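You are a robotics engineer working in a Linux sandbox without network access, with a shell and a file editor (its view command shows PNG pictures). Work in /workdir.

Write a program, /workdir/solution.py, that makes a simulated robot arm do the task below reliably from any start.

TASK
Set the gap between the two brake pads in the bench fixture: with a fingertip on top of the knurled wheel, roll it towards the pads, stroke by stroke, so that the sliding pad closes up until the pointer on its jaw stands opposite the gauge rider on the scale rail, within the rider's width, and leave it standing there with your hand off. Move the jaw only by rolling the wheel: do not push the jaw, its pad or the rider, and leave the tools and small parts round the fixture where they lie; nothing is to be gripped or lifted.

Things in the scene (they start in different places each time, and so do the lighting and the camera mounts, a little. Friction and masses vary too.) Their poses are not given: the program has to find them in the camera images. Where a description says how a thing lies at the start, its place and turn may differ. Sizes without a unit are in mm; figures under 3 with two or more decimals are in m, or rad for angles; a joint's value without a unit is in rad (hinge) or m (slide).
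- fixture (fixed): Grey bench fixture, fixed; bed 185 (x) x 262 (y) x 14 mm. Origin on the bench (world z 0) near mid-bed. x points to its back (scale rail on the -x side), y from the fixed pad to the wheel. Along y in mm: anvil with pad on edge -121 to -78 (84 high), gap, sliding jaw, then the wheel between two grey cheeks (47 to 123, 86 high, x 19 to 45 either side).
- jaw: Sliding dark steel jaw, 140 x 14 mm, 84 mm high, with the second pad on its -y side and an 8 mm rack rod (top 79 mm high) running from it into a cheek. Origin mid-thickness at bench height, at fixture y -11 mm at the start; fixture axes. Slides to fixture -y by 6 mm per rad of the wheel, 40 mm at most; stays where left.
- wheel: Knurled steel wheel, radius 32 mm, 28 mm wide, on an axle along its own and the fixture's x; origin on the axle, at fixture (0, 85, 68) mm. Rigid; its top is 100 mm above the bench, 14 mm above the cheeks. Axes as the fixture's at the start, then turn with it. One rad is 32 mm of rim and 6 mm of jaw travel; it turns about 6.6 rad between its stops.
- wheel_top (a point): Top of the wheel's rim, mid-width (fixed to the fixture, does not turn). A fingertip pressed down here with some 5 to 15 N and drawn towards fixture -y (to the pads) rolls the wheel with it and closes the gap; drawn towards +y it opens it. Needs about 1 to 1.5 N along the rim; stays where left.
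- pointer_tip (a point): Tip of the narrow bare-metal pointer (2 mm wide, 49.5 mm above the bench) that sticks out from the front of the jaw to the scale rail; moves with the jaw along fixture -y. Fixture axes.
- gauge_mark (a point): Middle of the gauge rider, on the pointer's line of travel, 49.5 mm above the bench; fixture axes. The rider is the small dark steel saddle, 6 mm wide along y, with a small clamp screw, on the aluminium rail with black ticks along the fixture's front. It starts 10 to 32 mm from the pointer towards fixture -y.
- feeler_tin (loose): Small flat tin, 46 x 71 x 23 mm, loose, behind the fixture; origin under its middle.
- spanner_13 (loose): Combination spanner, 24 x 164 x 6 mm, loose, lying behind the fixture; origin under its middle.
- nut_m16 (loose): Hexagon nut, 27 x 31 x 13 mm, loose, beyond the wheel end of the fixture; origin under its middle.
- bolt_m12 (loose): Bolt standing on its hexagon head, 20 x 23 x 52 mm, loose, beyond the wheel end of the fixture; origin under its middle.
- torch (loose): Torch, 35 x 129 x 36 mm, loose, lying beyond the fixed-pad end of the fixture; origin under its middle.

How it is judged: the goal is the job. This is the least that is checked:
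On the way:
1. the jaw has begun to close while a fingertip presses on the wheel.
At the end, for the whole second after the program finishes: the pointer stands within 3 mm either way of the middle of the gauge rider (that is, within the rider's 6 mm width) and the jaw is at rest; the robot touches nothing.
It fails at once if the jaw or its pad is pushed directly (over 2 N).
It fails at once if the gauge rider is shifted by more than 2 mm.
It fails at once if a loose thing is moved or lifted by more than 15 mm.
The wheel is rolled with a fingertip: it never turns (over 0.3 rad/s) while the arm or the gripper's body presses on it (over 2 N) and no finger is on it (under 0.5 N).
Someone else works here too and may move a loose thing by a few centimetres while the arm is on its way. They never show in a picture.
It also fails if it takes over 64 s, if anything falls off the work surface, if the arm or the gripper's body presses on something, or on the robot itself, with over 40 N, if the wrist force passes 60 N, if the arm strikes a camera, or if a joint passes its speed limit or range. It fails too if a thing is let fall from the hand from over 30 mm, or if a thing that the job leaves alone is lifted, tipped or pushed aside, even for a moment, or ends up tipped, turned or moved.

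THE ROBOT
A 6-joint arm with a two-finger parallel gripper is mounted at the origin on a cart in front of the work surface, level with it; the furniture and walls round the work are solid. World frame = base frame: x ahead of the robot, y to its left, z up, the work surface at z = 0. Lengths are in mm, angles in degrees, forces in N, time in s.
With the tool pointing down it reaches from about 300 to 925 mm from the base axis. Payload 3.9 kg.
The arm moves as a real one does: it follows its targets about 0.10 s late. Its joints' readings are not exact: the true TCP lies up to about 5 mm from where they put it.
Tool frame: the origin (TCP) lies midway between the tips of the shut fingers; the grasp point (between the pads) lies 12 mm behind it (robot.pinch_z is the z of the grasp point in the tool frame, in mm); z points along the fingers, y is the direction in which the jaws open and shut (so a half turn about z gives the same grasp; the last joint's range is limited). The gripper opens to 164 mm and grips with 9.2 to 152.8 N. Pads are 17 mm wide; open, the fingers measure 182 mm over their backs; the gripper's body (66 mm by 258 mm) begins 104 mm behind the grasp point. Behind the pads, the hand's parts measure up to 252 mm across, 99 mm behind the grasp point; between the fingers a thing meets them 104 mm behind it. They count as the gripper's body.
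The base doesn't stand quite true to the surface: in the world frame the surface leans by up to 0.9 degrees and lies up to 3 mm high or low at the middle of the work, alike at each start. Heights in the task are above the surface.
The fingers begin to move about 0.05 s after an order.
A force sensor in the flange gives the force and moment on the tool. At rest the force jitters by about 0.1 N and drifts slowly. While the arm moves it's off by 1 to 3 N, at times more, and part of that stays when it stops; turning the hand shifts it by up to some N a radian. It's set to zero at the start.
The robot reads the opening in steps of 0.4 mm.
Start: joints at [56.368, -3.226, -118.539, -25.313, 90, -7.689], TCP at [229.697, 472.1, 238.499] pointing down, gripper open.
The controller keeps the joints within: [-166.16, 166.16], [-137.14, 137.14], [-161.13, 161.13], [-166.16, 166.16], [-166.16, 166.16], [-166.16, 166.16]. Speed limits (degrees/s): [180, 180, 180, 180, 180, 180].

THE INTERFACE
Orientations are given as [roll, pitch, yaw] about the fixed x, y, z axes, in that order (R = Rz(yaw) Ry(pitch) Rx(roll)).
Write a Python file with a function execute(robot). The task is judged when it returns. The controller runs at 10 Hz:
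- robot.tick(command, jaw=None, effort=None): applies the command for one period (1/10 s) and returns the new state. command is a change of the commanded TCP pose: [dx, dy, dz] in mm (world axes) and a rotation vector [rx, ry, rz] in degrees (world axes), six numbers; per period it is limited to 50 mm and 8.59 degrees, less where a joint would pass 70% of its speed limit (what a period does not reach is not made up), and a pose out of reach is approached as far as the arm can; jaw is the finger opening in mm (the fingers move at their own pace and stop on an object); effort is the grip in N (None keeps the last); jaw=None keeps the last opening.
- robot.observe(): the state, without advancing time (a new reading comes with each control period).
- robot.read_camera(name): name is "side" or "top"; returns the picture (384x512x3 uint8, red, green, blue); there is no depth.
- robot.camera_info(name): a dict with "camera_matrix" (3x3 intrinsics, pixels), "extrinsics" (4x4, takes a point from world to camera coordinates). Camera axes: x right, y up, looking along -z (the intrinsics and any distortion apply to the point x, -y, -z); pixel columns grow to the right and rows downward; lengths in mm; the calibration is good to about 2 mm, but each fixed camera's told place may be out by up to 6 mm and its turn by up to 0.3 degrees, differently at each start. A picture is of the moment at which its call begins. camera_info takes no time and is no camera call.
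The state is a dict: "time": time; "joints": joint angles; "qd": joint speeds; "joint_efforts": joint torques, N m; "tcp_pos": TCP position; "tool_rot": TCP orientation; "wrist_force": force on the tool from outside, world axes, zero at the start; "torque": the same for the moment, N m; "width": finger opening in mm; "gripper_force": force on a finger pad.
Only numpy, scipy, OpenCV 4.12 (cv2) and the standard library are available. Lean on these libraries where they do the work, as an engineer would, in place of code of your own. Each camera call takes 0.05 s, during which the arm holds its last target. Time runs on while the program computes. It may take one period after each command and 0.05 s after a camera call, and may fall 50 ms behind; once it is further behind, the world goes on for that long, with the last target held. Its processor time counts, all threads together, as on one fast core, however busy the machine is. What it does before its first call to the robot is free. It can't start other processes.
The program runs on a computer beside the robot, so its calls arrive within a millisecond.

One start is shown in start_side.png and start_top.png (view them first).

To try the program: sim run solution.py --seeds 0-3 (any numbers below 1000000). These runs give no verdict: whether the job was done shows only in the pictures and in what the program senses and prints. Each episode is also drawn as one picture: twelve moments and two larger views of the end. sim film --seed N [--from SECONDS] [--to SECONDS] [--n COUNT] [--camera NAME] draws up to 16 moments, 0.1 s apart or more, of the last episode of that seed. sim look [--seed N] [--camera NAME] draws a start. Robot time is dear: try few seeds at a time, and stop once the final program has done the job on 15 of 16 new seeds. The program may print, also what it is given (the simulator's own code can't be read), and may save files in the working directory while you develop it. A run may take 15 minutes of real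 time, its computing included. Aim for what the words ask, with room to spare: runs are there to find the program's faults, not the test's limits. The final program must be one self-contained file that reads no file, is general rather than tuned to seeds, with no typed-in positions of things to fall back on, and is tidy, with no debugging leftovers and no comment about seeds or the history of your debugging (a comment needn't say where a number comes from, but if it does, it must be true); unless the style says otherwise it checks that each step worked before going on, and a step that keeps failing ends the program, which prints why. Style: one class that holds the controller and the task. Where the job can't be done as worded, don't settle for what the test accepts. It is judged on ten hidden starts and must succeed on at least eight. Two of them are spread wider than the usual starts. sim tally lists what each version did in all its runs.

View /workdir/start_side.png

View /workdir/start_top.png

```bash
cd /workdir; ls -la; sim --help; sim run --help; sim look --help; sim film --help; python3 -c "import PIL, matplotlib"; nproc
```

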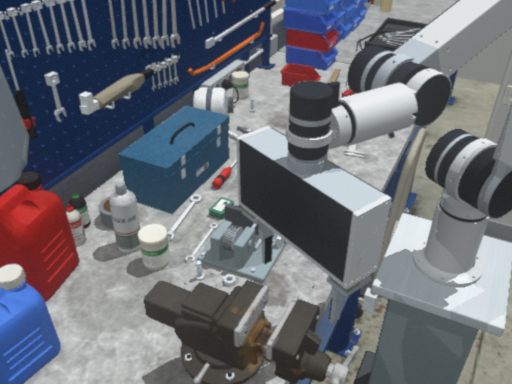

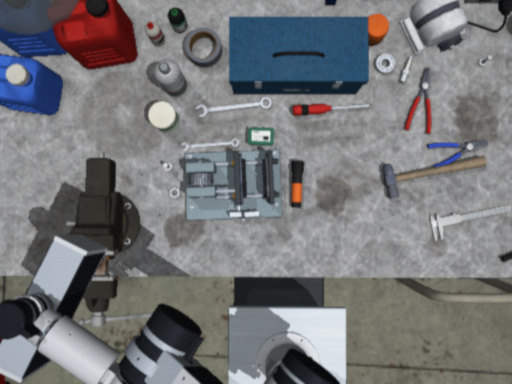

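```text
total 608
drwxr-xr-x  3 agent agent   4096 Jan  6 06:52 .
drwxr-xr-x 23 root  root    4096 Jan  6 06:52 ..
drwxr-xr-x  2 agent agent   4096 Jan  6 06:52 pics
-rw-r--r--  1 agent agent 309010 Jan  1  1970 start_side.png
-rw-r--r--  1 agent agent 297644 Jan  1  1970 start_top.png
usage: sim [-h] {run,look,film,tally} ...

positional arguments:
  {run,look,film,tally}

options:
  -h, --help            show this help message and exit
usage: sim run [-h] [--seeds SEEDS] [--film] program

positional arguments:
  program

options:
  -h, --help     show this help message and exit
  --seeds SEEDS
  --film
usage: sim look [-h] [--seed SEED] [--camera CAMERA]

options:
  -h, --help       show this help message and exit
  --seed SEED
  --camera CAMERA
usage: sim film [-h] [--seed SEED] [--from START] [--to STOP] [--n N]
                [--camera CAMERA]

options:
  -h, --help       show this help message and exit
  --seed SEED
  --from START
  --to STOP
  --n N
  --camera CAMERA
4
Traceback (most recent call last):
  File "<string>", line 1, in <module>
    import PIL, matplotlib
ModuleNotFoundError: No module named 'matplotlib'
```

```bash
cd /workdir; mkdir -p data; cat > grab.py <<'E'
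import numpy as np, time, os
def execute(robot):
    d={}
    for c in ("top","side"):
        i=robot.camera_info(c); print(c,i)
        d[c]=np.array([robot.read_camera(c) for _ in range(4)])
        d[c+"_K"]=np.array(i["camera_matrix"]); d[c+"_E"]=np.array(i["extrinsics"])
    print(robot.observe(), robot.pinch_z, [a for a in dir(robot) if not a.startswith('_')])
    n=len([f for f in os.listdir("data") if f.startswith("s")])
    np.savez("data/s%d.npz"%time.time_ns(),**d)
E
sim run grab.py --seeds 0-3; ls data pics; sim look --seed 1; sim tally
```

```text
seed 0: ran (1.7 s)
  peaks (forces smoothed over 0.04 s; joint_speed as a share of its limit): {'wrist_N': 0.03, 'joint_speed': 0.0}
  printed:
    top {'camera_matrix': array([[517.92094662,   0.        , 253.5160547 ],
           [  0.        , 517.92094662, 187.08786947],
           [  0.        ,   0.        ,   1.        ]]), 'extrinsics': array([[ 2.62941799e-03, -9.99900498e-01,  1.38592798e-02,
             1.01507159e+02],
           [ 9.97206295e-01,  3.65643820e-03,  7.46072104e-02,
            -5.02607504e+02],
           [-7.46504625e-02,  1.36243875e-02,  9.97116686e-01,
            -1.36520177e+03],
           [ 0.00000000e+00,  0.00000000e+00,  0.00000000e+00,
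             1.00000000e+00]])}
    side {'camera_matrix': array([[497.98522522,   0.        , 254.08982635],
           [  0.        , 497.98522522, 195.20961304],
           [  0.        ,   0.        ,   1.        ]]), 'extrinsics': array([[-9.07638802e-01, -4.19542924e-01, -1.32491672e-02,
             4.65735319e+02],
           [ 2.34640621e-01, -5.33287685e-01,  8.12741056e-01,
            -1.41060594e+02],
           [-3.48045376e-01,  7.34566525e-01,  5.82474408e-01,
            -1.26909190e+03],
           [ 0.00000000e+00,  0.00000000e+00,  0.00000000e+00,
             1.00000000e+00]])}
    {'time': 0.4, 'joints': array([  56.36750544,   -3.20749876, -118.5397543 ,  -25.28886628,
             89.99976246,   -7.68918998]), 'qd': array([-0.00380134,  0.01657584, -0.01340571, -0.03991135, -0.01776486,
            0.04173317]), 'joint_efforts': array([ 2.92288023e-01, -2.63874321e+01,  3.33297582e+01, -7.82319423e+00,
            4.48358317e-02, -5.99020829e-03]), 'tcp_pos': array([229.61888215, 471.97715931, 238.23371643]), 'tool_rot': array([-1.79994430e+02,  4.30309016e-02,  6.40566976e+01]), 'wrist_force': array([0.08049718, 0.00852705, 0.13892247]), 'torque': array([-0.0108177 ,  0.00669983, -0.00058894]), 'gripper_force': 0.0, 'width': 163.904} -11.5 ['IKError', 'camera_info', 'observe', 'pinch_z', 'read_camera', 'tick']
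seed 1: ran (1.7 s)
  peaks (forces smoothed over 0.04 s; joint_speed as a share of its limit): {'wrist_N': 0.03, 'joint_speed': 0.0}
  printed:
    top {'camera_matrix': array([[517.92094662,   0.        , 253.5160547 ],
           [  0.        , 517.92094662, 187.08786947],
           [  0.        ,   0.        ,   1.        ]]), 'extrinsics': array([[-1.93883704e-02, -9.99652581e-01,  1.78551921e-02,
             9.40116723e+01],
           [ 9.98556503e-01, -1.84662335e-02,  5.04371682e-02,
            -4.66461505e+02],
           [-5.00899272e-02,  1.88073127e-02,  9.98567616e-01,
            -1.37312170e+03],
           [ 0.00000000e+00,  0.00000000e+00,  0.00000000e+00,
             1.00000000e+00]])}
    side {'camera_matrix': array([[497.98522522,   0.        , 254.08982635],
           [  0.        , 497.98522522, 195.20961304],
           [  0.        ,   0.        ,   1.        ]]), 'extrinsics': array([[-9.15224307e-01, -4.02872539e-01, -7.62799726e-03,
             4.61707286e+02],
           [ 2.34832292e-01, -5.48671726e-01,  8.02379668e-01,
            -1.35823483e+02],
           [-3.27442000e-01,  7.32566075e-01,  5.96765182e-01,
            -1.29161448e+03],
           [ 0.00000000e+00,  0.00000000e+00,  0.00000000e+00,
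             1.00000000e+00]])}
    {'time': 0.4, 'joints': array([  56.36738869,   -3.2076075 , -118.53969166,  -25.28872319,
             89.99973578,   -7.6890527 ]), 'qd': array([ 0.03151906,  0.03273944, -0.00868471, -0.04752569,  0.01113102,
            0.00318251]), 'joint_efforts': array([ 2.85725038e-01, -2.63849463e+01,  3.33328076e+01, -7.82789537e+00,
            5.16291887e-02, -1.06808988e-03]), 'tcp_pos': array([229.61985398, 471.97644976, 238.23474261]), 'tool_rot': array([-1.79994460e+02,  4.30064553e-02,  6.40564436e+01]), 'wrist_force': array([ 0.23840546,  0.05157591, -0.08782586]), 'torque': array([ 0.00075187, -0.00062691,  0.00211863]), 'gripper_force': 0.0, 'width': 163.904} -11.5 ['IKError', 'camera_info', 'observe', 'pinch_z', 'read_camera', 'tick']
seed 2: ran (1.7 s)
  peaks (forces smoothed over 0.04 s; joint_speed as a share of its limit): {'wrist_N': 0.03, 'joint_speed': 0.0}
  printed:
    top {'camera_matrix': array([[517.92094662,   0.        , 253.5160547 ],
           [  0.        , 517.92094662, 187.08786947],
           [  0.        ,   0.        ,   1.        ]]), 'extrinsics': array([[-2.94184764e-02, -9.99540761e-01,  7.26770339e-03,
             1.04961744e+02],
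           [ 9.96962933e-01, -2.88165461e-02,  7.23499561e-02,
            -4.83602229e+02],
           [-7.21073001e-02,  9.37405637e-03,  9.97352828e-01,
            -1.39132095e+03],
           [ 0.00000000e+00,  0.00000000e+00,  0.00000000e+00,
             1.00000000e+00]])}
    side {'camera_matrix': array([[497.98522522,   0.        , 254.08982635],
           [  0.        , 497.98522522, 195.20961304],
           [  0.        ,   0.        ,   1.        ]]), 'extrinsics': array([[-9.05042463e-01, -4.24702484e-01, -2.29334057e-02,
             5.00341077e+02],
           [ 2.36183851e-01, -5.46687779e-01,  8.03336580e-01,
            -1.38945133e+02],
           [-3.53716453e-01,  7.21637217e-01,  5.95083522e-01,
            -1.26937844e+03],
           [ 0.00000000e+00,  0.00000000e+00,  0.00000000e+00,
             1.00000000e+00]])}
    {'time': 0.4, 'joints': array([  56.36733531,   -3.2076052 , -118.53973654,  -25.28873866,
             89.99994745,   -7.68918582]), 'qd': array([ 0.01233698, -0.01218189,  0.00970943, -0.03028977,  0.03331591,
           -0.00061175]), 'joint_efforts': array([ 2.84580486e-01, -2.63846049e+01,  3.33313609e+01, -7.82544199e+00,
            5.10495465e-02, -1.25787825e-03]), 'tcp_pos': array([229.619201  , 471.97662957, 238.23435585]), 'tool_rot': array([-1.79994246e+02,  4.30095396e-02,  6.40565233e+01]), 'wrist_force': array([ 0.25250431, -0.2553074 ,  0.06953544]), 'torque': array([-0.00233188,  0.00297015, -0.00681328]), 'gripper_force': 0.0, 'width': 163.904} -11.5 ['IKError', 'camera_info', 'observe', 'pinch_z', 'read_camera', 'tick']
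seed 3: ran (1.7 s)
  peaks (forces smoothed over 0.04 s; joint_speed as a share of its limit): {'wrist_N': 0.03, 'joint_speed': 0.0}
  printed:
    top {'camera_matrix': array([[517.92094662,   0.        , 253.5160547 ],
           [  0.        , 517.92094662, 187.08786947],
           [  0.        ,   0.        ,   1.        ]]), 'extrinsics': array([[-1.25344744e-02, -9.99880627e-01,  9.03427423e-03,
             9.57353380e+01],
           [ 9.98243154e-01, -1.19896745e-02,  5.80245856e-02,
            -4.80453538e+02],
           [-5.79093410e-02,  9.74571009e-03,  9.98274276e-01,
            -1.39228480e+03],
           [ 0.00000000e+00,  0.00000000e+00,  0.00000000e+00,
             1.00000000e+00]])}
    side {'camera_matrix': array([[497.98522522,   0.        , 254.08982635],
           [  0.        , 497.98522522, 195.20961304],
           [  0.        ,   0.        ,   1.        ]]), 'extrinsics': array([[-8.86653245e-01, -4.61878233e-01,  2.26830833e-02,
             4.77234418e+02],
           [ 2.92178951e-01, -5.21517106e-01,  8.01655393e-01,
            -1.57834132e+02],
           [-3.58437560e-01,  7.17417874e-01,  5.97355932e-01,
            -1.27116720e+03],
           [ 0.00000000e+00,  0.00000000e+00,  0.00000000e+00,
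             1.00000000e+00]])}
    {'time': 0.4, 'joints': array([  56.36731966,   -3.20752643, -118.53977095,  -25.28875608,
             89.99962895,   -7.68890671]), 'qd': array([-0.01098151,  0.02484301, -0.02607122, -0.02836452, -0.04595337,
            0.04089929]), 'joint_efforts': array([ 2.76919727e-01, -2.63901121e+01,  3.33300458e+01, -7.82301460e+00,
            5.32834170e-02,  9.45098502e-03]), 'tcp_pos': array([229.62061523, 471.97543503, 238.23338172]), 'tool_rot': array([-1.79994549e+02,  4.31470867e-02,  6.40562286e+01]), 'wrist_force': array([-0.14162079, -0.20569786,  0.06361092]), 'torque': array([-0.00724889,  0.00893707,  0.0061528 ]), 'gripper_force': 0.0, 'width': 163.904} -11.5 ['IKError', 'camera_info', 'observe', 'pinch_z', 'read_camera', 'tick']
4 run
data:
s1799218400430019909.npz
s1799218400518354428.npz
s1799218400591942882.npz
s1799218400875008002.npz

pics:
picture: /workdir/pics/look_1.png
version 1, grab.py: 4 runs, on seeds 0-3; peak wrist force 0 N, highest fall 0 mm, largest shift of a thing to be left alone 0 mm
The program as it stands hasn't run.
```

```bash
cd /workdir; cat > v.py <<'E'
import numpy as np,cv2,glob
fs=sorted(glob.glob('data/s*.npz'))
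T=[];S=[]
for f in fs:
    d=np.load(f)
    print(d['top'].astype(float).std(0).mean(), d['top_E'][:,3])
    t=d['top'].mean(0).astype(np.uint8); s=d['side'].mean(0).astype(np.uint8)
    T.append(cv2.resize(t[125:240,160:320],None,fx=6,fy=6,interpolation=cv2.INTER_CUBIC))
    S.append(cv2.resize(s[185:300,160:320],None,fx=6,fy=6,interpolation=cv2.INTER_CUBIC))
for n,A in (('t',T),('s',S)):
    cv2.imwrite(n+'.png',np.vstack([np.hstack(A[:2]),np.hstack(A[2:4])])[...,::-1])
E
python3 v.py
```

View /workdir/t.png

View /workdir/s.png

View /workdir/pics/look_1.png

```text
1.0040201162027516 [ 1.01507159e+02 -5.02607504e+02 -1.36520177e+03  1.00000000e+00]
1.010767915307265 [ 9.57353380e+01 -4.80453538e+02 -1.39228480e+03  1.00000000e+00]
1.0246682856242468 [ 9.40116723e+01 -4.66461505e+02 -1.37312170e+03  1.00000000e+00]
1.0141439042622662 [ 1.04961744e+02 -4.83602229e+02 -1.39132095e+03  1.00000000e+00]
```

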